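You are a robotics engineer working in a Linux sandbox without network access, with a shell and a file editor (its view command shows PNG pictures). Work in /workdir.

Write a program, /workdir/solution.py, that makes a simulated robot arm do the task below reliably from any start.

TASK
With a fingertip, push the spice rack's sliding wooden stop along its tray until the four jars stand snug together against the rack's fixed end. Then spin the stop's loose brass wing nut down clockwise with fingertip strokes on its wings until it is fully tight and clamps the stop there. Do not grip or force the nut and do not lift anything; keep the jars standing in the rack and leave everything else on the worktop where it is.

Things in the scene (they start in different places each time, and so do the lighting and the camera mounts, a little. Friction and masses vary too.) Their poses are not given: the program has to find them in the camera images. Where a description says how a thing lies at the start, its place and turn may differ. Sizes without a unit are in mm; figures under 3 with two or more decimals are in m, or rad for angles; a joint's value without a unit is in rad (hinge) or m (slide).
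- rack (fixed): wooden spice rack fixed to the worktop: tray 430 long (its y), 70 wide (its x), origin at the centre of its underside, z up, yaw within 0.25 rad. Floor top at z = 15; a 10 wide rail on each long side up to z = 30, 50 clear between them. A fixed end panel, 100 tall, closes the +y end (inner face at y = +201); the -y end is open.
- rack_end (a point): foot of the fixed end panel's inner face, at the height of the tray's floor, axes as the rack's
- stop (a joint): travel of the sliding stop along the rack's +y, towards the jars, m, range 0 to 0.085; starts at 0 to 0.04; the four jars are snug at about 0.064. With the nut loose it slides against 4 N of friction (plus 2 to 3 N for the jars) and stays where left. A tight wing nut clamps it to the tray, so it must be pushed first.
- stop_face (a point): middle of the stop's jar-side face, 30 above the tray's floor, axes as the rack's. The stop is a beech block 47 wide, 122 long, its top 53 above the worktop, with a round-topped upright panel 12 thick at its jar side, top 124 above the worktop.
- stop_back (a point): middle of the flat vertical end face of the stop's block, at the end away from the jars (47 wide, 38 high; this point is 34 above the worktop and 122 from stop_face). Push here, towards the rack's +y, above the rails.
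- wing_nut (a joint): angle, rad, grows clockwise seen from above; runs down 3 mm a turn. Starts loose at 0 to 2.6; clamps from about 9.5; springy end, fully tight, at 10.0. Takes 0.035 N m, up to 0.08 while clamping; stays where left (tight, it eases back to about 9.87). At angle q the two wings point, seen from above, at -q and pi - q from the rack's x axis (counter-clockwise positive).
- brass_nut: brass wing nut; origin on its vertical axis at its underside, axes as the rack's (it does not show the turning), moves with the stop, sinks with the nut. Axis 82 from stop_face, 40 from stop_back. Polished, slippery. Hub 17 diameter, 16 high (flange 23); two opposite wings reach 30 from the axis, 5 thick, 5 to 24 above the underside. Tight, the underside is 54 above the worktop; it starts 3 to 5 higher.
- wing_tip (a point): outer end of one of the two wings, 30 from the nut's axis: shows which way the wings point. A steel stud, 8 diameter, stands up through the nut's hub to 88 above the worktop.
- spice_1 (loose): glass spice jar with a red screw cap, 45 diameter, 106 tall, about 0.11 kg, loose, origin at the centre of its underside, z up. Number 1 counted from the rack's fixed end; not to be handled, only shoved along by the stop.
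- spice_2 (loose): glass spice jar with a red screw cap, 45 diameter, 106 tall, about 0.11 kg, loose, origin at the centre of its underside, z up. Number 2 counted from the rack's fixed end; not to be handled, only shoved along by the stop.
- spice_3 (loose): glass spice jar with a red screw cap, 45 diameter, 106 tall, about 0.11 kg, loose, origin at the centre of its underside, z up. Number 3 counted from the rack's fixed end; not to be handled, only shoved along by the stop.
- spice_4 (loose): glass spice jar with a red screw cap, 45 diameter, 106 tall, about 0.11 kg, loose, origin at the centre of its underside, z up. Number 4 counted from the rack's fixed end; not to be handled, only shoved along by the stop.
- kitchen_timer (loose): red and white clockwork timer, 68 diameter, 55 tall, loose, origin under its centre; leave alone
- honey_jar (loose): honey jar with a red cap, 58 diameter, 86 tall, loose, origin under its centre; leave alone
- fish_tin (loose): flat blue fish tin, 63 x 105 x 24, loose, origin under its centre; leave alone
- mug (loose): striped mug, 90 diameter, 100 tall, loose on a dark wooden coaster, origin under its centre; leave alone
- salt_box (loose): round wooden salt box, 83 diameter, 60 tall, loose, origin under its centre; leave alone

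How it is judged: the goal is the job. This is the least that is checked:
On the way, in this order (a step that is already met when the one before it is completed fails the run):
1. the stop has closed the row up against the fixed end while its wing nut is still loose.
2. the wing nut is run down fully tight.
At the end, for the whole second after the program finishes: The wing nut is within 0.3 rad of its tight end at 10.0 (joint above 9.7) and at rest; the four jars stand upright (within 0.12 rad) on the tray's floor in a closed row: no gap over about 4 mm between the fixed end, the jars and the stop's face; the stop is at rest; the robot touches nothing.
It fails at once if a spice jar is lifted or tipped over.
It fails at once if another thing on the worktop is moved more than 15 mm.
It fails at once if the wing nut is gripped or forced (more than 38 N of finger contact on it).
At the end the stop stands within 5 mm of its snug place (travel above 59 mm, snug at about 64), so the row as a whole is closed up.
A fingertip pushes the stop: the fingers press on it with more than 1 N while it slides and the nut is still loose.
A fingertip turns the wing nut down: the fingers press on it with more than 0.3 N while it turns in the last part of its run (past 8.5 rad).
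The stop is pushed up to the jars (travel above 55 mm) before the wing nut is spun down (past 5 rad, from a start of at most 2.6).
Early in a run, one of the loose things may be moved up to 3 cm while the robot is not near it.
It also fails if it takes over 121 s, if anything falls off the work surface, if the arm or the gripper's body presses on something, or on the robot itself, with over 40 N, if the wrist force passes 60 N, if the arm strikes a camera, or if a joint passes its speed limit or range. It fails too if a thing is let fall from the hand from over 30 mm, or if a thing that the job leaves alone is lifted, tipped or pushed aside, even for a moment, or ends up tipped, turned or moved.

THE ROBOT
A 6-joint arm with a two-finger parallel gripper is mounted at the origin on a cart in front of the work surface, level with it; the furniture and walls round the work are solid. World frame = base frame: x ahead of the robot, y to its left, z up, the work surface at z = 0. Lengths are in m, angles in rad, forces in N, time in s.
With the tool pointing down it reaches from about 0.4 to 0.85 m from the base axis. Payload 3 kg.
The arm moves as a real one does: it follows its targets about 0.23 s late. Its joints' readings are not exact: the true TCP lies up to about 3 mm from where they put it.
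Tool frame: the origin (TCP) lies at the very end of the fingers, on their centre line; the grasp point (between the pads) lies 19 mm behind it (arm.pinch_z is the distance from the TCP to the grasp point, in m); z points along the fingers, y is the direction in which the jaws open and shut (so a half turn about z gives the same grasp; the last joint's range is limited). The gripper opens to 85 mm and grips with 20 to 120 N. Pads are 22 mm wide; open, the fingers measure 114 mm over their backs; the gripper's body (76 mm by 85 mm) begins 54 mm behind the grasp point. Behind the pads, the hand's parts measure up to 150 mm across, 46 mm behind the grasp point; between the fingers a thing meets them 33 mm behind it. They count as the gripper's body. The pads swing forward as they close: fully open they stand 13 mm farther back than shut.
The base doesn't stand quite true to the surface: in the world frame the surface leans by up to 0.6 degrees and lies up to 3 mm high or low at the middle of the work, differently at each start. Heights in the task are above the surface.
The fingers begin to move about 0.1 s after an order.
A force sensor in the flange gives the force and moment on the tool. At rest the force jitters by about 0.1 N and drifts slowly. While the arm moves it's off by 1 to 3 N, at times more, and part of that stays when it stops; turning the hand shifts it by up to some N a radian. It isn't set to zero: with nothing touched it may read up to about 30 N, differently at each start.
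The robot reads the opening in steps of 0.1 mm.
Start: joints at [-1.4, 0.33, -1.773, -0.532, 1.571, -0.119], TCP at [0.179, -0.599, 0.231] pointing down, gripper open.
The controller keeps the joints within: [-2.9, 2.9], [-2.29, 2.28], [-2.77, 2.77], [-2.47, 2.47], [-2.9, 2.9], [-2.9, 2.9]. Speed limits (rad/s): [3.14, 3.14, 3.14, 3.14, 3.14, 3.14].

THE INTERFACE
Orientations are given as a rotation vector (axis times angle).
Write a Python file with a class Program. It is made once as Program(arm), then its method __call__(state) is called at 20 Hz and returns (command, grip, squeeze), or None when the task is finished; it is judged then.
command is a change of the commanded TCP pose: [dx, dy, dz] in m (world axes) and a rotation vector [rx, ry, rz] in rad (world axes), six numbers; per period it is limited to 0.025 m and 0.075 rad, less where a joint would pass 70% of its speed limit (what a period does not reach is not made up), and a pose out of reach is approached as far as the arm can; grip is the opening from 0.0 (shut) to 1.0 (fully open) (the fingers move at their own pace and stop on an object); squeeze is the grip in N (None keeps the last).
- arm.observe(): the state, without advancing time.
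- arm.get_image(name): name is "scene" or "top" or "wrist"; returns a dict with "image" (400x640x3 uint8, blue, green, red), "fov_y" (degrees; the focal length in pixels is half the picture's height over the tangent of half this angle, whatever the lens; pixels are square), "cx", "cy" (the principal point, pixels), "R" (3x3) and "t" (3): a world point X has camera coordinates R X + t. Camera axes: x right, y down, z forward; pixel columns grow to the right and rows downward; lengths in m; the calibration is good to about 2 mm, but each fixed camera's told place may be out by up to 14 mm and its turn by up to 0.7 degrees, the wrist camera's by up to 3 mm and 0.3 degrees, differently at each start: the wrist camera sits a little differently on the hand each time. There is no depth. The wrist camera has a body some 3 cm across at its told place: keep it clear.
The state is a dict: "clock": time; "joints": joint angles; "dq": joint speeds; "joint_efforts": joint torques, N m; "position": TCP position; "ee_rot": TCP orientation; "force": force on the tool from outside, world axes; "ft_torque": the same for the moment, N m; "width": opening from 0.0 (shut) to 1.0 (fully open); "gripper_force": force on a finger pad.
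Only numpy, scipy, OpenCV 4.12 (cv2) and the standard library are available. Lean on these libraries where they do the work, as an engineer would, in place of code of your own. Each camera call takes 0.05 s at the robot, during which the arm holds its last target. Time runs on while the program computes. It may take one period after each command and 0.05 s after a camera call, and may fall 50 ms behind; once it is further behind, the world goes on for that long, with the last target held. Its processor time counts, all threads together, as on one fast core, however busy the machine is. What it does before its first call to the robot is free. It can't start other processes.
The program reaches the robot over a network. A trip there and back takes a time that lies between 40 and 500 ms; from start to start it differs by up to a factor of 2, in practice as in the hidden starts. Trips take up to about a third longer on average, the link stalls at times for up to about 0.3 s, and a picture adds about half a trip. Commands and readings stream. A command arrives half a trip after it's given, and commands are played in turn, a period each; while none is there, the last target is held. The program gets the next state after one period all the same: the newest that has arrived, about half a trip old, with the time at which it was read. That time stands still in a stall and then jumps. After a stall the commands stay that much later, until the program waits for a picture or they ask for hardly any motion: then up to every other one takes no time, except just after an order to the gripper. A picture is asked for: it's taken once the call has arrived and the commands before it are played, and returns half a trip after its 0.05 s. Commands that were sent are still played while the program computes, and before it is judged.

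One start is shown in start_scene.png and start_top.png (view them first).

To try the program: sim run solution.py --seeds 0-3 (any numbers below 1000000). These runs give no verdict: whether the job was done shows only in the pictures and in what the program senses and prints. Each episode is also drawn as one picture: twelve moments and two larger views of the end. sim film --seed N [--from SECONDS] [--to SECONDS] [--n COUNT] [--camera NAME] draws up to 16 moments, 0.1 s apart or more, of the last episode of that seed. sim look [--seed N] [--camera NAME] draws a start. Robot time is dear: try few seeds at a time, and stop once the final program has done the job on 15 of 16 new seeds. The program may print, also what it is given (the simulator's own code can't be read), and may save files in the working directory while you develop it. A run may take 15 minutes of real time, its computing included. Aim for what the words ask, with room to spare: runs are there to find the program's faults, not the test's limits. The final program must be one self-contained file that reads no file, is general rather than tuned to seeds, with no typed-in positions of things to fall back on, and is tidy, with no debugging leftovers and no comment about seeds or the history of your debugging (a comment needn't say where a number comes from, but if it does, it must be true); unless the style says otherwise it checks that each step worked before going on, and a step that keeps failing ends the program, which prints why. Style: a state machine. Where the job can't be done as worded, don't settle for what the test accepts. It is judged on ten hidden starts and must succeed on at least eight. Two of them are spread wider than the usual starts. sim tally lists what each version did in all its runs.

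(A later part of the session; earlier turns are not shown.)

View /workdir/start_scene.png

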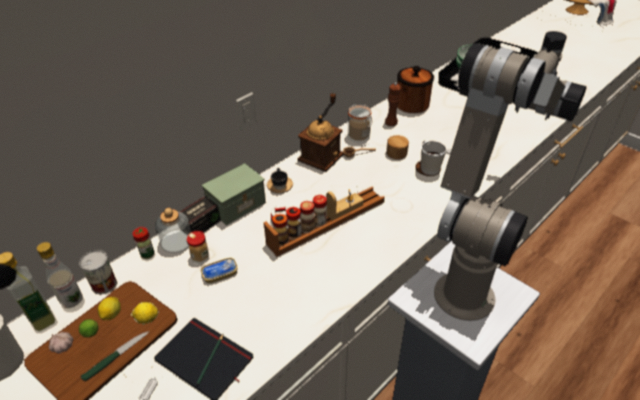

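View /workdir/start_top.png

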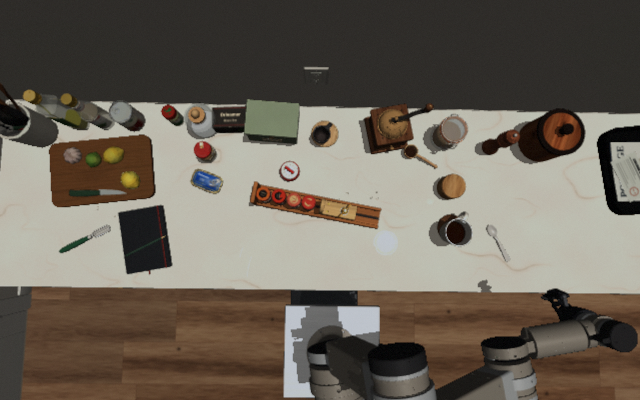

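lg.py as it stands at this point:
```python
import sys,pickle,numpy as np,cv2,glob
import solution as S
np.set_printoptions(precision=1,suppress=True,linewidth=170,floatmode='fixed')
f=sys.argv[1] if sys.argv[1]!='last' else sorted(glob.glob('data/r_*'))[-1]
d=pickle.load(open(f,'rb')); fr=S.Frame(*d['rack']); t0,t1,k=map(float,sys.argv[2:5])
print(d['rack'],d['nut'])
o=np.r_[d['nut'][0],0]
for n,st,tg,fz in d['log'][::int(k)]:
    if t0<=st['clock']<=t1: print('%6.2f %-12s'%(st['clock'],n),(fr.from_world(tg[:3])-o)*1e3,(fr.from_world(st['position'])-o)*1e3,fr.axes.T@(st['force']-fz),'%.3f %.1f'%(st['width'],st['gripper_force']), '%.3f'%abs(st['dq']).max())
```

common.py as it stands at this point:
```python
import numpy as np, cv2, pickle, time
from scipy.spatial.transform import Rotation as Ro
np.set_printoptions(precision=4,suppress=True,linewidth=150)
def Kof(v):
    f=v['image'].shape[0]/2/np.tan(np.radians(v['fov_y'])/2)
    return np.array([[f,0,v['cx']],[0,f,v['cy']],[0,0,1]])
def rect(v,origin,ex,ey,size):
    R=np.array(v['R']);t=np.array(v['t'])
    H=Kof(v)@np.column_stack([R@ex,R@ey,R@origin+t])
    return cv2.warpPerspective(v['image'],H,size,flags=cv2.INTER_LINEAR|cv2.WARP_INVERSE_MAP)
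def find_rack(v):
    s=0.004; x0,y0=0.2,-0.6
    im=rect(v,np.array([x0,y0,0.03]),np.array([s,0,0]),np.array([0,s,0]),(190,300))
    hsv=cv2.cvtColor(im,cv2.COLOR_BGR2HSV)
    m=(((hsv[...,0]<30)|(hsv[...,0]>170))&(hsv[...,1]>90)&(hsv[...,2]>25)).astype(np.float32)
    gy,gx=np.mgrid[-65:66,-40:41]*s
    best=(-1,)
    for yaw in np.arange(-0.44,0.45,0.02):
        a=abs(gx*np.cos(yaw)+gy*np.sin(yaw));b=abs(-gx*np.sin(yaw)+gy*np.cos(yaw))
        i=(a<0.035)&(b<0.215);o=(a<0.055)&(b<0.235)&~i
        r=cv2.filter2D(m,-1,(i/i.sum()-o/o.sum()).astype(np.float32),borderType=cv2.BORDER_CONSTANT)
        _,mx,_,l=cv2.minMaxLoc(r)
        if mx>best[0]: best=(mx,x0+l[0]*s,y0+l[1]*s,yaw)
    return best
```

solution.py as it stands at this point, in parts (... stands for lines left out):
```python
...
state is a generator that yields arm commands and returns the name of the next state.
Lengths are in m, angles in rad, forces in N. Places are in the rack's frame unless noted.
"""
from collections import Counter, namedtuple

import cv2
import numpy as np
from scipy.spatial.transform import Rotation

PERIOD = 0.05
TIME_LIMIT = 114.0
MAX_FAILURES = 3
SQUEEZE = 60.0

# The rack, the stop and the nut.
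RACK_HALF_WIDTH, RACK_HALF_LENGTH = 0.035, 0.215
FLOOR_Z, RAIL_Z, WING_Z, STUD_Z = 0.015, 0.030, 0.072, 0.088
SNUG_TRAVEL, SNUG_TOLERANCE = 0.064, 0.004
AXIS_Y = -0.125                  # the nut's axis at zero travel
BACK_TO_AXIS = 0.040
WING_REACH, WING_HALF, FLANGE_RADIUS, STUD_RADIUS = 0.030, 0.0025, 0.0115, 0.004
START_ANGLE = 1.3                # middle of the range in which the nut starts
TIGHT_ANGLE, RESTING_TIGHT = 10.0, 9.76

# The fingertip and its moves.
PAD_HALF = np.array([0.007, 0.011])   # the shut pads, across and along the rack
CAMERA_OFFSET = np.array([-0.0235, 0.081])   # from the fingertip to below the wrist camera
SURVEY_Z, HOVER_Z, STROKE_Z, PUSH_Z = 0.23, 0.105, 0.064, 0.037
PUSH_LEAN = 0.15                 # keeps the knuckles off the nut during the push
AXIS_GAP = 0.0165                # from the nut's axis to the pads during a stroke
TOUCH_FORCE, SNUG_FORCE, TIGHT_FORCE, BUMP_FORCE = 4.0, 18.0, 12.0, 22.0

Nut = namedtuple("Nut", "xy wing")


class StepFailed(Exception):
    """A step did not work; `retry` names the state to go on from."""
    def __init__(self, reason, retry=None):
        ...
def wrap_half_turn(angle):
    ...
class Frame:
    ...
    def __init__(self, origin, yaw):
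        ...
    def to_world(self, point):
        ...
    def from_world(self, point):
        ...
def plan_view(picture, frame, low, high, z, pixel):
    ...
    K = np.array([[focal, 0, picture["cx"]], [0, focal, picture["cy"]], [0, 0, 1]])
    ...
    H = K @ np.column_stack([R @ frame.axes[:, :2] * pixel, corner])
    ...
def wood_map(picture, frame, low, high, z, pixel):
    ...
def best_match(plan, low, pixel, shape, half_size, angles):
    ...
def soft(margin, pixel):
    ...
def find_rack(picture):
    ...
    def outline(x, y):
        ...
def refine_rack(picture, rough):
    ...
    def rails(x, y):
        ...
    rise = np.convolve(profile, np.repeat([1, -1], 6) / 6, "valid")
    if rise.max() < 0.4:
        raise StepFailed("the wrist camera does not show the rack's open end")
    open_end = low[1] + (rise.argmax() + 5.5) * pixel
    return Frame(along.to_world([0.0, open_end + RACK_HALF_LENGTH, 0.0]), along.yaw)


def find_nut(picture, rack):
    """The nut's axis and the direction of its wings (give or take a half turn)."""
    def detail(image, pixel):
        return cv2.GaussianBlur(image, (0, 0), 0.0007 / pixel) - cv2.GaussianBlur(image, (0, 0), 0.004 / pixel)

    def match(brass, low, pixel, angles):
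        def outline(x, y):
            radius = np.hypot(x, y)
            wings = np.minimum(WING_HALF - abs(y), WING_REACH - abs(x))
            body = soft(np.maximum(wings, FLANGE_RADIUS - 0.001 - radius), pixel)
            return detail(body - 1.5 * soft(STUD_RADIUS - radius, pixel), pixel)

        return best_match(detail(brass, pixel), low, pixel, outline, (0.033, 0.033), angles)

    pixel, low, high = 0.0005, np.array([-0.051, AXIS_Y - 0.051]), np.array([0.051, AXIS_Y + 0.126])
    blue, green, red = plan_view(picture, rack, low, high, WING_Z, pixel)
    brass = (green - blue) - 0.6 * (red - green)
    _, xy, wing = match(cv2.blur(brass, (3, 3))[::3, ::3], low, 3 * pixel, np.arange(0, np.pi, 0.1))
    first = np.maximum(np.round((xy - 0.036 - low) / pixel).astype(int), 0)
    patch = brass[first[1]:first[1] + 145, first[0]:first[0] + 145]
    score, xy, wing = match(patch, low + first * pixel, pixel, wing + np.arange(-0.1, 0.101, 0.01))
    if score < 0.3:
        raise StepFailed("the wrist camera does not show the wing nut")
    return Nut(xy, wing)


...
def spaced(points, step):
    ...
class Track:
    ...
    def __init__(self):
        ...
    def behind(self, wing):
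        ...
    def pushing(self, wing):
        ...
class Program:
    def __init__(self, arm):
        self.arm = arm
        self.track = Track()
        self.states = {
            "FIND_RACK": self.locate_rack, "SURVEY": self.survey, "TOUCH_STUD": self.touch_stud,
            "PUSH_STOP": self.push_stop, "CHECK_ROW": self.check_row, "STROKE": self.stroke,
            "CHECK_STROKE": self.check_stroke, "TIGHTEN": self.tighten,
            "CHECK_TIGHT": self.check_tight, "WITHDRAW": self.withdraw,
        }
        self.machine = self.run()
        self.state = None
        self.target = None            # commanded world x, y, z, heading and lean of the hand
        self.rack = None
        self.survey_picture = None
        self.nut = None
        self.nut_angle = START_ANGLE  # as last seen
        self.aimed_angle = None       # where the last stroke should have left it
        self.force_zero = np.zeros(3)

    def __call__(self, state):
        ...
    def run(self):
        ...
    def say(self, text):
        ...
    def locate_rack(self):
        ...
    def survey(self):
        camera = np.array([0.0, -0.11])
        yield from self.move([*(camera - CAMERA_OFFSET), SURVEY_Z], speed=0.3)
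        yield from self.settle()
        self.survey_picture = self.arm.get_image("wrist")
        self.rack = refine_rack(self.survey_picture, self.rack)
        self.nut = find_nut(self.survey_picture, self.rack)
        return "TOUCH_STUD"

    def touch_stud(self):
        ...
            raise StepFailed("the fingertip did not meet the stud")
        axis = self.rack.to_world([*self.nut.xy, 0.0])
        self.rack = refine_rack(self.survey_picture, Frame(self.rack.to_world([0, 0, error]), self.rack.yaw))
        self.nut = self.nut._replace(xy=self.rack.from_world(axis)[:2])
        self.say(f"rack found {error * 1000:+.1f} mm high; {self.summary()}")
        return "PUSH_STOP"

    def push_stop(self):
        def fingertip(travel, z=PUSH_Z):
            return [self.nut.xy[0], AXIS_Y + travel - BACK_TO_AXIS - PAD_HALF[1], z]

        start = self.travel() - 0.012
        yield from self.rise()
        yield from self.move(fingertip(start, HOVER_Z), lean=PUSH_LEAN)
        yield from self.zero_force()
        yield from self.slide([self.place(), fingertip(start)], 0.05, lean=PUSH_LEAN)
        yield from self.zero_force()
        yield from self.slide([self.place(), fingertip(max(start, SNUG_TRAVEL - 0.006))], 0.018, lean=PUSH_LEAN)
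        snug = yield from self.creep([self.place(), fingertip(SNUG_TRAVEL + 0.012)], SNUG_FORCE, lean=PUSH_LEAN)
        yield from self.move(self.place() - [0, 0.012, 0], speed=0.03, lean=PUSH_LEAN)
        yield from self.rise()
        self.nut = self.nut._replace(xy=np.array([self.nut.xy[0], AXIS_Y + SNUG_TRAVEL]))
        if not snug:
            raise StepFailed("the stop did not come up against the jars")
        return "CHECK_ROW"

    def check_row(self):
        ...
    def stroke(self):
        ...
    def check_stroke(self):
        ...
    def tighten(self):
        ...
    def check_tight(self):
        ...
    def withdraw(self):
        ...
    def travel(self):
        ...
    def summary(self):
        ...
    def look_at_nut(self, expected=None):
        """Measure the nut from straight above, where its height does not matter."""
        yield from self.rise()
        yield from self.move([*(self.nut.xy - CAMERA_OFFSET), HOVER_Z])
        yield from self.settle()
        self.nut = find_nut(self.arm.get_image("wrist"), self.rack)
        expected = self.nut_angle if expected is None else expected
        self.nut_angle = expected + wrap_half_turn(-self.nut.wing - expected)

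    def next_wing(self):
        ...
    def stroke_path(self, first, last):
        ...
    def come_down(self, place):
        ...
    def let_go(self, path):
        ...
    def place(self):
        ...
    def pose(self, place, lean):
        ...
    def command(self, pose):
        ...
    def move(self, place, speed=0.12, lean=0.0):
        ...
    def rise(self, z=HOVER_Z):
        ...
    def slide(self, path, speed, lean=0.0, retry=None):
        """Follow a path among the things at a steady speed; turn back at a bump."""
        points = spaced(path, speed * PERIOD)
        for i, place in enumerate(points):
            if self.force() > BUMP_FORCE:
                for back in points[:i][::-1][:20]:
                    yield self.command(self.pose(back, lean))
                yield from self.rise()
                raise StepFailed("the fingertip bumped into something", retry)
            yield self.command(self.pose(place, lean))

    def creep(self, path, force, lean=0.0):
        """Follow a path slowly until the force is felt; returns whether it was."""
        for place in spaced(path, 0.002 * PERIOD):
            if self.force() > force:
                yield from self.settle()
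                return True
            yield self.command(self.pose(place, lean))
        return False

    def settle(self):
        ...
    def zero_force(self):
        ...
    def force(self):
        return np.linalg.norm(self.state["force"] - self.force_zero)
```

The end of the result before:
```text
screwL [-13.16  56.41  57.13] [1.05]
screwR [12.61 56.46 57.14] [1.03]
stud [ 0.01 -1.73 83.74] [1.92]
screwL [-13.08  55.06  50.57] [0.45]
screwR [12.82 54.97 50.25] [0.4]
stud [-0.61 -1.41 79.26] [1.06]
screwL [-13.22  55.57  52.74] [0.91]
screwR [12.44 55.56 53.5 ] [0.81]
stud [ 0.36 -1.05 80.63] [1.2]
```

```bash
cd /workdir; cat solution.py > probe2.py; cat >> probe2.py <<'E'

_Q=Program
class Program(_Q):
    def touch_stud(self):
        yield from self.look_at_nut()
        for xy,z0,z1 in (([self.nut.xy[0],-0.19],0.019,0.0),(self.nut.xy,0.082,0.062)):
            yield from self.move([*xy,HOVER_Z])
            yield from self.move([*xy,z0+0.004],speed=0.05)
            yield from self.zero_force()
            t=yield from self.creep([self.place(),[*xy,z1]],TOUCH_FORCE)
            print(t,self.state['clock'],self.place(),self.rack.from_world(self.state['position']),self.force())
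            self.arm.get_image('wrist')
            yield from self.rise()
        return "PUSH_STOP"
    def check_row(self):
        yield from self.look_at_nut()
        print(self.summary())
        return "WITHDRAW"
E
cat devtail.py >> probe2.py; sim run probe2.py --seeds 1
```

```text
seed 1: ran (47.0 s)
  peaks (forces smoothed over 0.04 s; joint_speed as a share of its limit): {'wrist_N': 32.97, 'joint_speed': 0.21}
  printed:
    True 15.8833 [ 0.0025     -0.19        0.01194805] [ 0.00275215 -0.19028902  0.01350721] 14.440041543795097
    True 23.5333 [ 0.0025    -0.0925     0.0780332] [ 0.00281611 -0.09277856  0.07962119] 8.020861864403308
    stop at 67.5 mm, nut at 0.73 rad
    data/r_921517549.pkl
seed 1 drawn, picture: /workdir/pics/film_6_1.png
1 run
```

```bash
cd /workdir; python3 lg.py last 14.2 16.2 2;  python3 lg.py last 21.8 23.8 2; python3 lg.py last 27 42 2
```

```text
(array([0.6, 0.2, 0.0]), np.float64(0.22399999999999942)) (array([ 0.0, -0.1]), np.float64(2.41))
 14.28 TOUCH_STUD   [  -0.0 -132.5   14.7] [   0.1 -132.7   16.3] [0.2 1.1 0.1] 0.000 0.0 0.006
 14.38 TOUCH_STUD   [  -0.0 -132.5   14.5] [   0.1 -132.7   16.1] [-0.2  0.7 -0.1] 0.000 0.0 0.006
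 14.47 TOUCH_STUD   [  -0.0 -132.5   14.3] [   0.1 -132.7   16.0] [-0.2  1.0 -0.4] 0.000 0.0 0.006
 14.58 TOUCH_STUD   [  -0.0 -132.5   14.1] [   0.1 -132.7   15.8] [-0.2  1.1 -0.3] 0.000 0.0 0.007
 14.66 TOUCH_STUD   [  -0.0 -132.5   13.9] [   0.1 -132.7   15.6] [ 0.0  1.1 -0.4] 0.000 0.0 0.006
 14.78 TOUCH_STUD   [  -0.0 -132.5   13.7] [   0.1 -132.7   15.3] [0.1 0.6 0.1] 0.000 0.0 0.005
 14.86 TOUCH_STUD   [  -0.0 -132.5   13.5] [   0.1 -132.7   15.2] [ 0.3  0.9 -0.1] 0.000 0.0 0.008
 14.98 TOUCH_STUD   [  -0.0 -132.5   13.3] [   0.1 -132.7   14.9] [0.2 1.0 0.1] 0.000 0.0 0.007
 15.07 TOUCH_STUD   [  -0.0 -132.5   13.1] [   0.1 -132.7   14.7] [ 0.2  0.8 -0.1] 0.000 0.0 0.005
 15.18 TOUCH_STUD   [  -0.0 -132.5   12.9] [   0.1 -132.7   14.5] [-0.1  0.4  0.2] 0.000 0.0 0.002
 15.29 TOUCH_STUD   [  -0.0 -132.5   12.7] [   0.1 -132.7   14.3] [-0.1  0.5 -0.2] 0.000 0.0 0.006
 15.39 TOUCH_STUD   [  -0.0 -132.5   12.5] [   0.1 -132.7   14.1] [-0.1  0.3 -0.2] 0.000 0.0 0.005
 15.43 TOUCH_STUD   [  -0.0 -132.5   12.3] [   0.1 -132.7   14.0] [0.2 0.2 0.0] 0.000 0.0 0.006
 15.53 TOUCH_STUD   [  -0.0 -132.5   12.1] [   0.1 -132.7   13.8] [ 0.1  0.3 -0.4] 0.000 0.0 0.005
 15.69 TOUCH_STUD   [  -0.0 -132.5   11.9] [   0.1 -132.7   13.6] [-1.8  1.0  2.5] 0.000 1.5 0.005
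 15.76 TOUCH_STUD   [  -0.0 -132.5   11.9] [   0.2 -132.8   13.5] [-4.3  2.3  5.7] 0.000 3.0 0.006
 15.88 TOUCH_STUD   [  -0.0 -132.5   12.6] [   0.3 -132.8   13.5] [-8.5  3.8 11.0] 0.000 5.7 0.007
(array([0.6, 0.2, 0.0]), np.float64(0.22399999999999942)) (array([ 0.0, -0.1]), np.float64(2.41))
 21.89 TOUCH_STUD   [  0.0 -35.0  80.9] [  0.1 -35.2  82.5] [-0.4  0.1  0.4] 0.000 0.0 0.008
 22.00 TOUCH_STUD   [  0.0 -35.0  80.7] [  0.1 -35.2  82.3] [-0.6 -0.0  0.3] 0.000 0.0 0.005
 22.08 TOUCH_STUD   [  0.0 -35.0  80.5] [  0.1 -35.2  82.1] [-0.3  0.2  0.2] 0.000 0.0 0.007
 22.15 TOUCH_STUD   [  0.0 -35.0  80.3] [  0.1 -35.2  82.0] [-0.5  0.1  0.4] 0.000 0.0 0.007
 22.29 TOUCH_STUD   [  0.0 -35.0  80.1] [  0.1 -35.2  81.7] [-0.3 -0.1  0.6] 0.000 0.0 0.007
 22.33 TOUCH_STUD   [  0.0 -35.0  79.9] [  0.1 -35.2  81.7] [-0.4  0.1  0.6] 0.000 0.0 0.004
 22.50 TOUCH_STUD   [  0.0 -35.0  79.7] [  0.1 -35.2  81.3] [-0.6  0.2  0.7] 0.000 0.0 0.006
 22.60 TOUCH_STUD   [  0.0 -35.0  79.5] [  0.1 -35.2  81.1] [-0.6  0.7  0.8] 0.000 0.0 0.006
 22.69 TOUCH_STUD   [  0.0 -35.0  79.3] [  0.1 -35.2  80.9] [-0.3  0.3  0.7] 0.000 0.0 0.007
 22.79 TOUCH_STUD   [  0.0 -35.0  79.1] [  0.1 -35.2  80.7] [-0.1  0.3  0.7] 0.000 0.0 0.006
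 22.88 TOUCH_STUD   [  0.0 -35.0  78.9] [  0.1 -35.2  80.5] [-0.0  0.6  0.8] 0.000 0.0 0.005
 22.99 TOUCH_STUD   [  0.0 -35.0  78.7] [  0.1 -35.2  80.3] [-0.2  0.6  0.8] 0.000 0.0 0.006
 23.09 TOUCH_STUD   [  0.0 -35.0  78.5] [  0.1 -35.2  80.1] [-0.4  1.1  0.8] 0.000 0.0 0.004
 23.16 TOUCH_STUD   [  0.0 -35.0  78.3] [  0.1 -35.2  80.0] [-0.2  0.5  1.0] 0.000 0.0 0.007
 23.30 TOUCH_STUD   [  0.0 -35.0  78.1] [  0.1 -35.2  79.8] [-0.7  0.9  2.3] 0.000 0.7 0.007
 23.39 TOUCH_STUD   [  0.0 -35.0  78.0] [  0.2 -35.3  79.7] [-1.8  0.7  4.0] 0.000 1.7 0.007
 23.49 TOUCH_STUD   [  0.0 -35.0  78.0] [  0.3 -35.3  79.6] [-2.7  0.9  6.5] 0.000 2.8 0.005
(array([0.6, 0.2, 0.0]), np.float64(0.22399999999999942)) (array([ 0.0, -0.1]), np.float64(2.41))
 27.05 PUSH_STOP    [  0.0 -98.0  56.4] [  0.8 -98.5  82.3] [-0.7  0.6  1.1] 0.000 0.0 0.143
 27.12 PUSH_STOP    [  0.0 -98.0  51.6] [  0.6 -98.4  79.2] [-0.6 -0.0  0.6] 0.000 0.0 0.108
 27.22 PUSH_STOP    [  0.0 -98.0  46.7] [  0.4 -98.3  75.4] [-0.2 -0.1  0.4] 0.000 0.0 0.110
 27.30 PUSH_STOP    [  0.0 -98.0  41.9] [  0.3 -98.3  72.0] [-0.7  0.5  0.1] 0.000 0.0 0.118
 27.43 PUSH_STOP    [  0.0 -98.0  37.0] [  0.2 -98.3  66.3] [-0.1  0.6  0.9] 0.000 0.0 0.129
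 27.52 PUSH_STOP    [  0.0 -98.0  37.0] [  0.2 -98.3  61.9] [-0.6  0.4  1.1] 0.000 0.0 0.129
 27.62 PUSH_STOP    [  0.0 -98.0  37.0] [  0.2 -98.3  56.7] [-0.0  0.3  0.5] 0.000 0.0 0.128
 27.73 PUSH_STOP    [  0.0 -98.0  37.0] [  0.1 -98.2  51.4] [-0.8  0.6  0.5] 0.000 0.0 0.132
 27.83 PUSH_STOP    [  0.0 -98.0  37.0] [  0.2 -98.3  46.6] [-0.3  0.3  0.3] 0.000 0.0 0.128
 27.95 PUSH_STOP    [  0.0 -98.0  37.0] [  0.1 -98.2  41.5] [-0.7  0.6 -0.1] 0.000 0.0 0.083
 28.02 PUSH_STOP    [  0.0 -98.0  37.0] [  0.0 -98.2  39.7] [-0.2  0.3  0.4] 0.000 0.0 0.049
 28.12 PUSH_STOP    [  0.0 -98.0  37.0] [  0.1 -98.2  38.5] [0.1 0.1 0.3] 0.000 0.0 0.022
 28.21 PUSH_STOP    [  0.0 -98.0  37.0] [  0.1 -98.2  38.0] [0.3 0.5 0.0] 0.000 0.0 0.012
 28.34 PUSH_STOP    [  0.0 -98.0  37.0] [  0.1 -98.2  37.7] [0.0 0.0 0.0] 0.000 0.0 0.002
 28.45 PUSH_STOP    [  0.0 -96.2  37.0] [  0.1 -98.2  37.7] [-0.3 -0.0  0.2] 0.000 0.0 0.003
 28.55 PUSH_STOP    [  0.0 -94.4  37.0] [  0.1 -98.2  37.6] [-0.5 -0.2 -0.0] 0.000 0.0 0.002
 28.62 PUSH_STOP    [  0.0 -92.6  37.0] [  0.1 -98.2  37.6] [-0.2  0.0  0.1] 0.000 0.0 0.003
 28.74 PUSH_STOP    [  0.0 -90.9  37.0] [  0.1 -98.2  37.6] [-0.3  0.1  0.1] 0.000 0.0 0.003
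 28.82 PUSH_STOP    [  0.0 -89.1  37.0] [  0.2 -98.3  37.7] [-0.3 -0.1  0.0] 0.000 0.0 0.007
 28.94 PUSH_STOP    [  0.0 -87.3  37.0] [ -0.3 -98.1  37.3] [-0.2  0.5 -0.3] 0.000 0.0 0.015
 29.05 PUSH_STOP    [  0.0 -85.5  37.0] [ -0.7 -97.9  37.1] [ 0.3  0.6 -0.2] 0.000 0.0 0.036
 29.12 PUSH_STOP    [  0.0 -83.7  37.0] [ -0.8 -97.3  37.0] [ 0.3  0.7 -0.4] 0.000 0.0 0.037
 29.24 PUSH_STOP    [  0.0 -81.9  37.0] [ -0.7 -94.0  36.8] [-1.1  0.7 -0.2] 0.000 0.0 0.047
 29.34 PUSH_STOP    [ -0.0 -80.1  37.0] [ -0.5 -91.0  36.6] [-1.7 -0.3  0.2] 0.000 0.0 0.041
 29.44 PUSH_STOP    [  0.0 -78.4  37.0] [ -0.4 -88.5  36.4] [-0.9  0.0 -0.4] 0.000 0.0 0.036
 29.53 PUSH_STOP    [  0.0 -76.6  37.0] [ -0.4 -86.5  36.3] [-0.2 -0.1  0.2] 0.000 0.0 0.031
 29.64 PUSH_STOP    [ -0.0 -74.8  37.0] [ -0.5 -84.4  36.1] [-0.7 -0.3  0.1] 0.000 0.0 0.029
 29.74 PUSH_STOP    [  0.0 -73.0  37.0] [ -0.5 -82.8  36.0] [-1.8 -4.4 -0.1] 0.000 2.0 0.027
 29.83 PUSH_STOP    [  0.0 -71.2  37.0] [ -0.5 -81.3  35.9] [-1.4 -4.2  1.9] -0.000 2.0 0.028
 29.91 PUSH_STOP    [ -0.0 -69.4  37.0] [ -0.5 -79.9  35.9] [-1.3 -4.2  3.3] -0.000 2.0 0.029
 30.02 PUSH_STOP    [  0.0 -67.6  37.0] [ -0.6 -77.7  36.2] [ 0.1 -4.7 -3.4] 0.000 2.0 0.030
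 30.12 PUSH_STOP    [  0.0 -65.9  37.0] [ -0.6 -75.9  36.4] [-0.5 -3.6 -4.0] 0.000 2.0 0.029
 30.23 PUSH_STOP    [ -0.0 -64.1  37.0] [ -0.5 -74.1  36.7] [-1.1 -3.3 -5.0] 0.000 2.0 0.028
 30.34 PUSH_STOP    [  0.0 -62.3  37.0] [ -0.4 -72.3  37.0] [-2.3 -3.7 -4.4] 0.000 2.0 0.028
 30.43 PUSH_STOP    [  0.0 -60.5  37.0] [ -0.3 -70.8  37.2] [-1.3 -4.0 -4.3] 0.000 2.0 0.028
 30.53 PUSH_STOP    [  0.0 -60.4  37.0] [ -0.2 -69.0  37.3] [-2.5 -3.7 -4.4] -0.000 2.0 0.028
 30.62 PUSH_STOP    [  0.0 -60.2  37.0] [ -0.1 -67.5  37.4] [-2.7 -4.7 -4.5] -0.000 2.2 0.030
 30.74 PUSH_STOP    [  0.0 -60.0  37.0] [ -0.1 -65.2  37.4] [-3.2 -3.7 -4.4] -0.000 2.1 0.028
 30.81 PUSH_STOP    [  0.0 -59.8  37.0] [ -0.0 -63.9  37.5] [-3.5 -4.8 -3.5] -0.000 2.2 0.030
 30.95 PUSH_STOP    [  0.0 -59.6  37.0] [  0.0 -61.9  37.5] [-3.1 -4.4 -4.2] -0.000 2.1 0.019
 31.02 PUSH_STOP    [  0.0 -59.4  37.0] [  0.0 -61.3  37.5] [-3.5 -4.8 -4.8] -0.000 2.2 0.010
 31.13 PUSH_STOP    [  0.0 -59.2  37.0] [  0.0 -60.8  37.5] [-3.3 -4.4 -4.3] -0.000 2.2 0.007
 31.25 PUSH_STOP    [  0.0 -59.0  37.0] [  0.0 -60.4  37.5] [-3.2 -4.4 -4.3] -0.000 2.2 0.004
 31.33 PUSH_STOP    [  0.0 -58.8  37.0] [  0.0 -60.2  37.5] [-3.5 -4.7 -4.7] -0.000 2.2 0.004
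 31.44 PUSH_STOP    [  0.0 -58.6  37.0] [  0.0 -60.0  37.5] [-3.5 -4.9 -4.1] -0.000 2.2 0.005
 31.53 PUSH_STOP    [  0.0 -58.4  37.0] [  0.0 -59.8  37.5] [-3.6 -4.9 -4.3] -0.000 2.2 0.002
 31.64 PUSH_STOP    [  0.0 -58.2  37.0] [  0.0 -59.6  37.5] [-3.7 -4.7 -4.2] -0.000 2.3 0.004
 31.74 PUSH_STOP    [  0.0 -58.0  37.0] [  0.0 -59.4  37.5] [-3.8 -5.0 -4.3] -0.000 2.3 0.003
 31.82 PUSH_STOP    [  0.0 -57.8  37.0] [  0.0 -59.2  37.5] [-4.0 -4.6 -4.3] -0.000 2.3 0.004
 31.95 PUSH_STOP    [  0.0 -57.6  37.0] [  0.0 -59.0  37.5] [-3.8 -4.3 -4.5] -0.000 2.4 0.003
 32.02 PUSH_STOP    [  0.0 -57.4  37.0] [  0.0 -58.9  37.5] [-3.4 -4.3 -4.6] -0.000 2.3 0.003
 32.15 PUSH_STOP    [  0.0 -57.2  37.0] [  0.0 -58.6  37.5] [-3.8 -4.5 -4.4] -0.000 2.3 0.006
 32.23 PUSH_STOP    [  0.0 -57.0  37.0] [  0.0 -58.4  37.5] [-3.7 -4.8 -4.1] -0.000 2.3 0.004
 32.35 PUSH_STOP    [  0.0 -56.8  37.0] [  0.0 -58.2  37.5] [-3.7 -4.5 -4.1] -0.000 2.3 0.004
 32.44 PUSH_STOP    [  0.0 -56.6  37.0] [  0.0 -58.0  37.5] [-3.7 -4.5 -4.1] -0.000 2.3 0.004
 32.54 PUSH_STOP    [  0.0 -56.4  37.0] [  0.0 -57.8  37.5] [-3.7 -4.3 -3.9] -0.000 2.3 0.004
 32.63 PUSH_STOP    [  0.0 -56.2  37.0] [  0.0 -57.7  37.5] [-3.8 -4.7 -4.1] -0.000 2.3 0.007
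 32.74 PUSH_STOP    [  0.0 -56.0  37.0] [  0.0 -57.5  37.5] [-3.8 -4.8 -3.9] -0.000 2.3 0.004
 32.84 PUSH_STOP    [  0.0 -55.8  37.0] [  0.0 -57.3  37.5] [-3.8 -4.4 -4.2] -0.000 2.3 0.005
 32.92 PUSH_STOP    [ -0.0 -55.6  37.0] [  0.0 -57.1  37.5] [-3.3 -4.8 -4.1] -0.000 2.3 0.003
 33.03 PUSH_STOP    [  0.0 -55.4  37.0] [  0.0 -56.9  37.5] [-3.6 -4.9 -4.2] -0.000 2.3 0.003
 33.11 PUSH_STOP    [  0.0 -55.2  37.0] [  0.0 -56.7  37.5] [-3.7 -4.8 -4.1] -0.000 2.3 0.003
 33.24 PUSH_STOP    [ -0.0 -55.0  37.0] [  0.0 -56.4  37.5] [-3.9 -4.7 -3.8] -0.000 2.3 0.004
 33.34 PUSH_STOP    [  0.0 -54.8  37.0] [  0.0 -56.3  37.5] [-3.6 -4.7 -3.9] -0.000 2.3 0.003
 33.43 PUSH_STOP    [  0.0 -54.6  37.0] [  0.0 -56.1  37.5] [-3.6 -4.7 -4.1] -0.000 2.3 0.004
 33.54 PUSH_STOP    [ -0.0 -54.4  37.0] [  0.0 -55.9  37.5] [-3.7 -4.2 -4.1] -0.000 2.3 0.003
 33.58 PUSH_STOP    [  0.0 -54.2  37.0] [  0.0 -55.8  37.5] [-3.9 -4.5 -4.2] 0.000 2.3 0.003
 33.75 PUSH_STOP    [  0.0 -54.0  37.0] [  0.0 -55.5  37.5] [-3.5 -4.6 -4.6] -0.000 2.3 0.004
 33.81 PUSH_STOP    [ -0.0 -53.8  37.0] [  0.0 -55.3  37.5] [-3.2 -4.7 -4.6] -0.000 2.3 0.004
 33.94 PUSH_STOP    [  0.0 -53.6  37.0] [  0.0 -55.1  37.5] [-3.5 -4.5 -4.7] -0.000 2.3 0.003
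 34.02 PUSH_STOP    [  0.0 -53.4  37.0] [  0.0 -54.9  37.5] [-3.1 -5.1 -4.8] 0.000 2.3 0.004
 34.12 PUSH_STOP    [ -0.0 -53.2  37.0] [  0.0 -54.7  37.5] [-3.0 -5.1 -4.7] 0.000 2.3 0.003
 34.25 PUSH_STOP    [  0.0 -53.0  37.0] [  0.0 -54.5  37.5] [-3.1 -4.9 -4.3] 0.000 2.3 0.004
 34.34 PUSH_STOP    [  0.0 -52.8  37.0] [  0.0 -54.3  37.5] [-3.4 -5.1 -4.2] 0.000 2.3 0.006
 34.44 PUSH_STOP    [ -0.0 -52.6  37.0] [  0.0 -54.1  37.5] [-3.3 -5.0 -3.9] 0.000 2.3 0.004
 34.53 PUSH_STOP    [  0.0 -52.4  37.0] [  0.0 -53.9  37.5] [-3.1 -5.0 -4.2] 0.000 2.3 0.005
 34.64 PUSH_STOP    [  0.0 -52.2  37.0] [  0.0 -53.7  37.6] [-2.8 -4.8 -3.8] 0.000 2.3 0.004
 34.70 PUSH_STOP    [ -0.0 -52.0  37.0] [  0.0 -53.6  37.5] [-3.2 -4.9 -3.9] 0.000 2.3 0.004
 34.85 PUSH_STOP    [  0.0 -51.8  37.0] [  0.0 -53.3  37.5] [-2.7 -4.9 -4.3] 0.000 2.3 0.006
 34.95 PUSH_STOP    [  0.0 -51.6  37.0] [  0.0 -53.1  37.6] [-2.8 -5.3 -4.2] 0.000 2.3 0.004
 35.05 PUSH_STOP    [ -0.0 -51.5  37.0] [  0.0 -52.9  37.5] [-3.1 -5.0 -4.2] 0.000 2.3 0.005
 35.13 PUSH_STOP    [  0.0 -51.3  37.0] [  0.0 -52.8  37.5] [-3.0 -4.5 -4.1] 0.000 2.3 0.004
 35.23 PUSH_STOP    [  0.0 -51.1  37.0] [  0.0 -52.6  37.5] [-2.8 -4.6 -4.1] 0.000 2.4 0.005
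 35.35 PUSH_STOP    [ -0.0 -50.9  37.0] [  0.0 -52.4  37.5] [-2.9 -5.0 -4.3] 0.000 2.4 0.002
 35.44 PUSH_STOP    [  0.0 -50.7  37.0] [  0.0 -52.2  37.5] [-3.0 -5.1 -4.0] 0.000 2.4 0.005
 35.55 PUSH_STOP    [  0.0 -50.5  37.0] [  0.0 -52.0  37.5] [-3.4 -4.8 -4.3] 0.000 2.4 0.006
 35.65 PUSH_STOP    [ -0.0 -50.3  37.0] [  0.0 -51.8  37.5] [-3.3 -5.0 -4.4] 0.000 2.4 0.002
 35.74 PUSH_STOP    [  0.0 -50.1  37.0] [  0.0 -51.6  37.5] [-3.2 -4.9 -4.4] 0.000 2.5 0.003
 35.84 PUSH_STOP    [  0.0 -49.9  37.0] [  0.0 -51.4  37.6] [-3.0 -4.5 -4.3] 0.000 2.5 0.003
 35.95 PUSH_STOP    [ -0.0 -49.7  37.0] [  0.0 -51.2  37.5] [-3.2 -4.9 -3.9] 0.000 2.5 0.004
 36.04 PUSH_STOP    [  0.0 -49.5  37.0] [  0.0 -51.0  37.5] [-3.2 -4.7 -3.9] 0.000 2.5 0.005
 36.15 PUSH_STOP    [  0.0 -49.3  37.0] [  0.0 -50.8  37.5] [-3.2 -4.9 -4.4] 0.000 2.5 0.005
 36.24 PUSH_STOP    [ -0.0 -49.1  37.0] [  0.0 -50.6  37.5] [-3.3 -4.6 -4.2] 0.000 2.5 0.005
 36.30 PUSH_STOP    [  0.0 -48.9  37.0] [  0.0 -50.5  37.5] [-3.5 -4.4 -4.1] 0.000 2.5 0.005
 36.42 PUSH_STOP    [  0.0 -48.7  37.0] [  0.1 -50.0  37.5] [-3.1 -5.0 -4.2] 0.000 2.4 0.017
 36.55 PUSH_STOP    [ -0.0 -48.5  37.0] [  0.0 -49.7  37.5] [-3.2 -5.0 -4.4] 0.000 2.5 0.005
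 36.63 PUSH_STOP    [  0.0 -48.3  37.0] [  0.0 -49.6  37.5] [-3.2 -4.9 -4.0] 0.000 2.5 0.004
 36.73 PUSH_STOP    [  0.0 -48.1  37.0] [  0.0 -49.4  37.5] [-2.8 -5.6 -3.4] 0.000 2.6 0.005
 36.83 PUSH_STOP    [ -0.0 -47.9  37.0] [  0.0 -49.2  37.5] [-2.8 -6.2 -3.1] 0.000 2.8 0.003
 36.92 PUSH_STOP    [  0.0 -47.7  37.0] [  0.0 -49.1  37.5] [-2.4 -6.9 -3.0] 0.000 3.0 0.004
 37.05 PUSH_STOP    [  0.0 -47.5  37.0] [  0.1 -49.0  37.5] [-3.9 -7.4 -4.1] -0.000 3.3 0.018
 37.12 PUSH_STOP    [ -0.0 -47.3  37.0] [  0.1 -48.8  37.5] [-3.3 -7.1 -4.4] -0.000 3.4 0.002
 37.24 PUSH_STOP    [  0.0 -47.1  37.0] [  0.1 -48.7  37.5] [-3.0 -7.8 -4.5] -0.000 3.6 0.005
 37.35 PUSH_STOP    [  0.0 -46.9  37.0] [  0.0 -48.6  37.5] [-2.9 -8.5 -4.7] -0.000 4.0 0.003
 37.44 PUSH_STOP    [ -0.0 -46.7  37.0] [  0.0 -48.4  37.5] [-2.9 -8.5 -5.0] 0.000 4.2 0.004
 37.55 PUSH_STOP    [  0.0 -46.5  37.0] [  0.0 -48.3  37.5] [-2.9 -9.3 -4.9] -0.000 4.5 0.003
 37.64 PUSH_STOP    [  0.0 -46.3  37.0] [  0.0 -48.2  37.5] [ -2.6 -10.1  -5.3] -0.000 4.9 0.003
 37.75 PUSH_STOP    [ -0.0 -46.1  37.0] [  0.0 -48.1  37.5] [ -2.9 -11.1  -5.5] 0.000 5.4 0.004
 37.83 PUSH_STOP    [  0.0 -45.9  37.0] [  0.0 -48.1  37.5] [ -2.9 -11.7  -5.4] -0.000 5.8 0.004
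 37.94 PUSH_STOP    [  0.0 -45.7  37.0] [  0.0 -48.0  37.5] [ -2.9 -12.3  -5.6] -0.000 6.2 0.003
 38.04 PUSH_STOP    [ -0.0 -45.5  37.0] [  0.0 -48.0  37.5] [ -3.1 -13.3  -5.9] 0.000 6.7 0.003
 38.13 PUSH_STOP    [  0.0 -45.3  37.0] [  0.0 -47.9  37.5] [ -2.4 -14.2  -6.3] 0.000 7.2 0.002
 38.24 PUSH_STOP    [  0.0 -45.1  37.0] [  0.0 -47.8  37.5] [ -2.5 -15.3  -6.5] 0.000 7.6 0.004
 38.35 PUSH_STOP    [  0.0 -45.0  37.0] [  0.0 -47.8  37.5] [ -2.2 -16.7  -6.6] 0.000 8.1 0.002
 38.45 PUSH_STOP    [  0.0 -45.0  37.0] [  0.0 -47.7  37.5] [ -2.3 -17.9  -6.8] 0.000 8.7 0.006
 38.55 PUSH_STOP    [  0.0 -45.0  37.0] [  0.0 -47.6  37.5] [ -2.3 -18.5  -7.1] 0.000 9.1 0.003
 38.60 PUSH_STOP    [  0.0 -45.0  37.0] [  0.0 -47.6  37.5] [ -2.3 -18.9  -7.0] 0.000 9.4 0.003
 38.75 PUSH_STOP    [  0.0 -45.0  37.0] [ -0.0 -47.5  37.5] [ -1.8 -20.1  -7.2] 0.000 9.9 0.004
 38.85 PUSH_STOP    [  0.0 -45.0  37.0] [  0.0 -47.5  37.5] [ -1.7 -20.6  -7.1] 0.000 10.1 0.004
 38.92 PUSH_STOP    [  0.0 -45.0  37.0] [ -0.0 -47.5  37.5] [ -2.1 -20.4  -7.3] 0.000 10.1 0.002
 38.92 PUSH_STOP    [  0.0 -45.0  37.0] [ -0.0 -47.5  37.5] [ -2.1 -20.4  -7.3] 0.000 10.1 0.002
 38.92 PUSH_STOP    [  0.0 -45.0  37.0] [ -0.0 -47.5  37.5] [ -2.1 -20.4  -7.3] 0.000 10.1 0.002
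 39.25 PUSH_STOP    [  0.0 -45.0  37.0] [  0.0 -47.5  37.5] [ -1.8 -20.5  -7.3] 0.000 10.2 0.003
 39.34 PUSH_STOP    [  0.0 -45.0  37.0] [  0.0 -47.5  37.5] [ -1.8 -20.5  -7.3] 0.000 10.2 0.002
 39.44 PUSH_STOP    [  0.0 -45.0  37.0] [ -0.0 -47.5  37.5] [ -1.9 -20.5  -7.2] 0.000 10.2 0.003
 39.52 PUSH_STOP    [  0.0 -45.0  37.0] [  0.0 -47.5  37.5] [ -1.9 -20.4  -7.3] 0.000 10.2 0.001
 39.65 PUSH_STOP    [  0.0 -45.0  37.0] [ -0.0 -47.5  37.5] [ -1.9 -20.6  -7.2] 0.000 10.2 0.002
 39.75 PUSH_STOP    [  0.0 -45.0  37.0] [  0.0 -47.5  37.5] [ -2.2 -20.6  -7.2] 0.000 10.2 0.002
 39.84 PUSH_STOP    [  0.0 -45.0  37.0] [ -0.0 -47.5  37.5] [ -1.8 -20.3  -7.2] 0.000 10.2 0.002
 39.85 PUSH_STOP    [  0.0 -45.0  37.0] [  0.0 -47.5  37.5] [ -1.8 -20.4  -7.4] 0.000 10.2 0.003
 40.02 PUSH_STOP    [  0.0 -45.0  37.0] [  0.0 -47.5  37.5] [ -2.1 -20.6  -7.0] 0.000 10.2 0.001
 40.14 PUSH_STOP    [  0.0 -45.0  37.0] [  0.0 -47.5  37.5] [ -2.0 -20.5  -7.3] 0.000 10.2 0.003
 40.24 PUSH_STOP    [  0.0 -45.0  37.0] [  0.0 -47.5  37.5] [ -2.0 -20.6  -7.4] 0.000 10.2 0.001
 40.34 PUSH_STOP    [  0.0 -45.4  37.0] [  0.0 -47.5  37.5] [ -2.0 -20.4  -7.1] 0.000 10.2 0.005
 40.44 PUSH_STOP    [  0.0 -48.7  37.0] [ -0.0 -47.5  37.5] [ -2.3 -20.2  -7.2] 0.000 10.2 0.001
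 40.54 PUSH_STOP    [  0.0 -53.3  37.0] [  0.0 -47.5  37.5] [ -2.0 -20.1  -7.4] 0.000 10.2 0.002
 40.65 PUSH_STOP    [ -0.0 -56.5  37.0] [  0.0 -47.5  37.5] [ -2.3 -20.3  -7.1] 0.000 10.2 0.003
 40.74 PUSH_STOP    [  0.0 -57.0  37.9] [  0.0 -47.5  37.5] [ -2.0 -20.6  -7.1] 0.000 10.2 0.003
 40.80 PUSH_STOP    [  0.0 -57.0  44.4] [  0.0 -47.5  37.5] [ -2.2 -20.5  -7.2] 0.000 10.2 0.004
 40.93 PUSH_STOP    [  0.0 -57.0  56.2] [ -0.0 -47.5  37.5] [ -2.2 -20.5  -7.3] 0.000 10.2 0.003
 40.98 PUSH_STOP    [  0.0 -57.0  71.0] [ -0.0 -47.6  37.5] [ -1.6 -16.3  -7.1] 0.000 8.1 0.072
 41.15 PUSH_STOP    [  0.0 -57.0  85.8] [  0.2 -48.8  38.0] [-0.4  0.3  0.1] 0.000 0.0 0.060
 41.25 PUSH_STOP    [  0.0 -57.0  97.6] [ -0.7 -50.9  39.9] [-0.7  0.9 -0.3] 0.000 0.0 0.159
 41.34 PUSH_STOP    [  0.0 -57.0 104.1] [ -0.7 -52.9  45.5] [-0.5  0.4 -0.5] 0.000 0.0 0.242
 41.42 CHECK_ROW    [  1.2 -58.3 105.0] [ -0.1 -54.3  54.0] [-1.2  0.5  0.4] 0.000 0.0 0.322
 41.46 CHECK_ROW    [  9.1 -67.7 105.0] [  0.0 -54.7  58.0] [-1.3  0.0  1.1] 0.000 0.0 0.337
 41.64 CHECK_ROW    [ 19.1 -79.3 105.0] [  0.4 -55.4  81.9] [-0.9  0.6 -1.2] 0.000 0.0 0.355
 41.75 CHECK_ROW    [ 23.5 -84.5 105.0] [  0.4 -55.5  93.6] [-1.1  0.0  0.9] 0.000 0.0 0.256
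 41.83 CHECK_ROW    [ 23.5 -84.5 105.0] [  0.5 -55.6  98.9] [-1.5  0.1 -0.5] 0.000 0.0 0.168
 41.88 CHECK_ROW    [ 23.5 -84.5 105.0] [  1.0 -56.2 101.5] [-1.0  0.4  0.1] 0.000 0.0 0.110
```

```bash
cd /workdir; cat > an6.py <<'E'
import sys,glob,pickle,time,numpy as np,cv2
import solution as S
from common import *
np.set_printoptions(precision=2,suppress=True,linewidth=150)
for f in sorted(glob.glob('data/p1_*')):
    ims,log,r=pickle.load(open(f,'rb'))
    ra=S.refine_rack(ims[1],S.find_rack(ims[0]))
    sl=[];xy=[]
    for v in ims[3:5]:
        n=S.find_nut(v,ra); C=ra.from_world(-np.array(v['R']).T@v['t']); xy.append(n.xy); sl.append((C[:2]-n.xy)/(C[2]-S.WING_Z))
    ds=sl[1]-sl[0]; print('stereo',-(xy[1]-xy[0])@ds/(ds@ds)*1e3,sl)
    for v in ims[1:4]:
        b,g,r=S.plan_view(v,ra,np.array([-0.045,-0.17]),np.array([0.045,-0.08]),0.03,0.0002)
        w=(np.exp(r)-np.exp(b)); w=np.median(w,axis=0); gr=np.gradient(cv2.GaussianBlur(w[None],(0,0),2)[0])
        l=gr[25:75].argmax()+25; rr=gr[375:425].argmin()+375; C=-np.array(v['R']).T@v['t']
        print('  width',(rr-l)*0.2,'dz',(1-70/((rr-l)*0.2))*(C[2]-0.03)*1e3)
v=pickle.load(open('data/p0.pkl','rb'))['wrist']
Rt=Ro.from_rotvec([-2.5183,1.8769,0.0013]).as_matrix();p=np.array([0.1786,-0.5987,0.2307]);s=0.0001
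fi=rect(v,p+Rt@np.array([-0.03,0.0425,0.0]),Rt[:,0]*s,-Rt[:,2]*s,(600,660)); fi=np.clip(fi*3.,0,255).astype(np.uint8)
for k in (190,300,410): cv2.line(fi,(k,0),(k,660),(0,255,0))
for k in range(30,660,100): cv2.line(fi,(0,k),(600,k),(0,255,0))
d=pickle.load(open(sorted(glob.glob('data/r_*'))[-1],'rb'))
o=[cv2.resize(p[3]['image'][130:350,260:460],None,fx=3,fy=3,interpolation=cv2.INTER_CUBIC) for p in d['pics'][3:5]]
cv2.imwrite('m.png',np.hstack([fi]+o))
E
python3 an6.py; sim film --seed 1 --from 28.5 --to 39.5 --n 4 --camera wrist
```

View /workdir/m.png

```text
stereo 4.344526972858964 [array([0.01, 0.22]), array([-0.22,  0.44])]
  width 69.0 dz -5.114933812969014
  width 69.0 dz -4.100547120174053
  width 69.0 dz -3.3033719958662826
stereo -10.311451152557456 [array([0.05, 0.17]), array([-0.18,  0.37])]
  width 67.60000000000001 dz -12.530323570278496
  width 67.4 dz -10.91482945094171
  width 67.2 dz -9.497570550882283
stereo 3.242949621099703 [array([-0.04,  0.18]), array([-0.27,  0.4 ])]
  width 68.0 dz -10.38050204779916
  width 68.0 dz -8.321963450219293
  width 67.8 dz -7.396333754703668
picture: /workdir/pics/part_1_1.png
```

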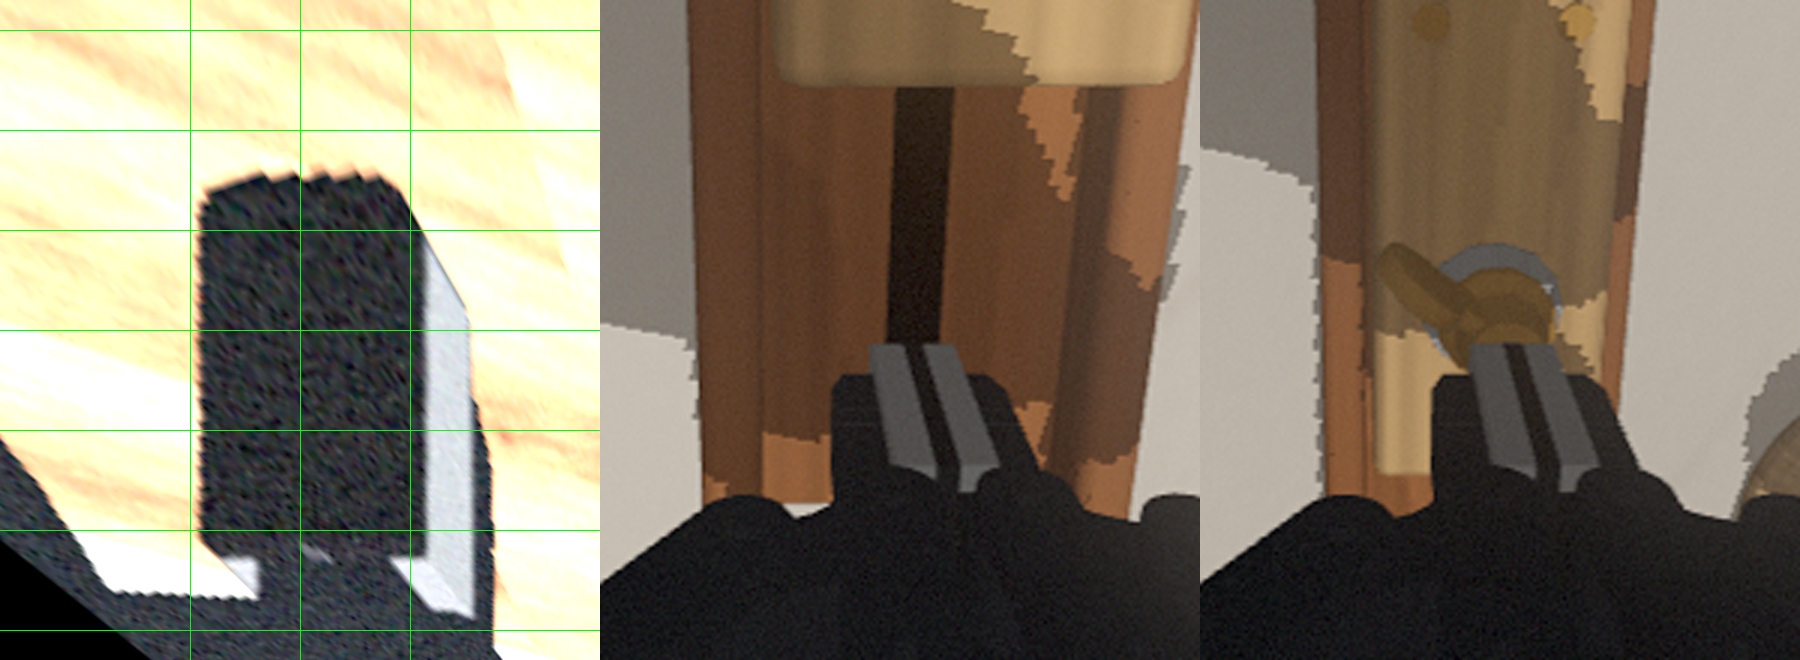

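```bash
cd /workdir; python3 - <<'E'
s=open('solution.py').read()
def rep(a,b):
    global s
    assert s.count(a)==1,(a,s.count(a)); s=s.replace(a,b)
rep('FLOOR_Z, RAIL_Z, WING_Z, STUD_Z = 0.015, 0.030, 0.072, 0.088','FLOOR_Z, WING_Z = 0.015, 0.072\nRAIL_Z = 0.024                   # where the rounded rails are widest')
rep('0.23, 0.105, 0.064, 0.037','0.23, 0.105, 0.062, 0.037')
rep('TOUCH_FORCE, SNUG_FORCE, TIGHT_FORCE, BUMP_FORCE = 4.0, 18.0, 12.0, 22.0','SNUG_FORCE, TIGHT_FORCE, BUMP_FORCE = 14.0, 11.0, 22.0')
rep('"TOUCH_STUD": self.touch_stud','"MEASURE": self.measure')
rep('return "TOUCH_STUD"','return "MEASURE"')
rep(s[s.index("    def touch_stud"):s.index("    def push_stop")],'''    def measure(self):
        """A close look gives the rack's height and, with it, the stop's travel."""
        picture = yield from self.look_at_nut()
        lift = rack_height_error(picture, self.rack, self.nut.xy)
        raised = Frame(self.rack.to_world([0.0, 0.0, lift]), self.rack.yaw)
        self.rack = refine_rack(self.survey_picture, raised)
        self.nut = find_nut(picture, self.rack)
        self.say(f"rack found, {self.rack.origin[2] * 1000:+.1f} mm high; {self.summary()}")
        return "PUSH_STOP"

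''')
rep('''def find_nut(''','''def rack_height_error(picture, rack, below_camera):
    """How much higher the rack stands than its frame says, from how wide it looks."""
    pixel, half = 0.0002, np.array([0.045, 0.045])
    low = below_camera - half - [0.0, 0.015]
    blue, _, red = np.exp(plan_view(picture, rack, low, low + 2 * half, RAIL_Z, pixel))
    slope = gaussian_filter1d(np.median(red - blue, axis=0), 2, order=1)
    x = np.arange(len(slope)) * pixel - half[0]
    left, right = (x[np.argmax(np.where(abs(x - side * RACK_HALF_WIDTH) < 0.004, -side * slope, 0))]
                   for side in (-1, 1))
    camera = rack.from_world(-np.asarray(picture["R"]).T @ picture["t"])
    error = (camera[2] - RAIL_Z) * (1 - 2 * RACK_HALF_WIDTH / max(right - left, pixel))
    if abs(error) > 0.013:
        raise StepFailed("the rack does not look as wide as it should")
    return error


def find_nut(''')
rep('from scipy.spatial','from scipy.ndimage import gaussian_filter1d\nfrom scipy.spatial')
rep('''        self.nut = find_nut(self.arm.get_image("wrist"), self.rack)
''','''        picture = self.arm.get_image("wrist")
        self.nut = find_nut(picture, self.rack)
''')
rep('''wrap_half_turn(-self.nut.wing - expected)
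''','''wrap_half_turn(-self.nut.wing - expected)
        return picture
''')
rep('''        """Follow a path slowly until the force is felt; returns whether it was."""
        for place in spaced(path, 0.002 * PERIOD):
            if self.force() > force:
''','''        """Follow a path slowly until this force opposes it; returns whether it did."""
        points = spaced(path, 0.002 * PERIOD)
        for place, step in zip(points[1:], np.diff(points, axis=0)):
            if -self.force() @ step / np.linalg.norm(step) > force:
''')
rep('if self.force() > BUMP_FORCE','if np.linalg.norm(self.force()) > BUMP_FORCE')
rep('return np.linalg.norm(self.state["force"] - self.force_zero)','return self.rack.axes.T @ (self.state["force"] - self.force_zero)')
rep('SNUG_TRAVEL, SNUG_TOLERANCE = 0.064, 0.004','SNUG_TRAVEL, SNUG_TOLERANCE = 0.064, 0.005')
rep('SNUG_TRAVEL - 0.006','SNUG_TRAVEL - 0.003')
rep('SNUG_TRAVEL + 0.012','SNUG_TRAVEL + 0.015')
open('solution.py','w').write(s)
E
cat solution.py devtail.py > dev.py; sim run dev.py --seeds 0
```

```text
seed 0: ran (62.99 s, 0.05 s of it while the program computed)
  peaks (forces smoothed over 0.04 s; joint_speed as a share of its limit): {'wrist_N': 22.26, 'joint_speed': 0.25}
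  printed:
       6.6 s  rack found, +3.2 mm high; stop at 3.0 mm, nut at 0.32 rad
      26.3 s  CHECK_ROW failed: the row is not closed: stop at 69.5 mm, nut at 0.32 rad
      42.4 s  CHECK_ROW failed: the row is not closed: stop at 69.5 mm, nut at 0.33 rad
      58.6 s  CHECK_ROW failed: the row is not closed: stop at 69.5 mm, nut at 0.33 rad
      58.6 s  giving up: CHECK_ROW failed 3 times
    data/r_921539831.pkl
seed 0 drawn, picture: /workdir/pics/film_7_0.png
1 run
```

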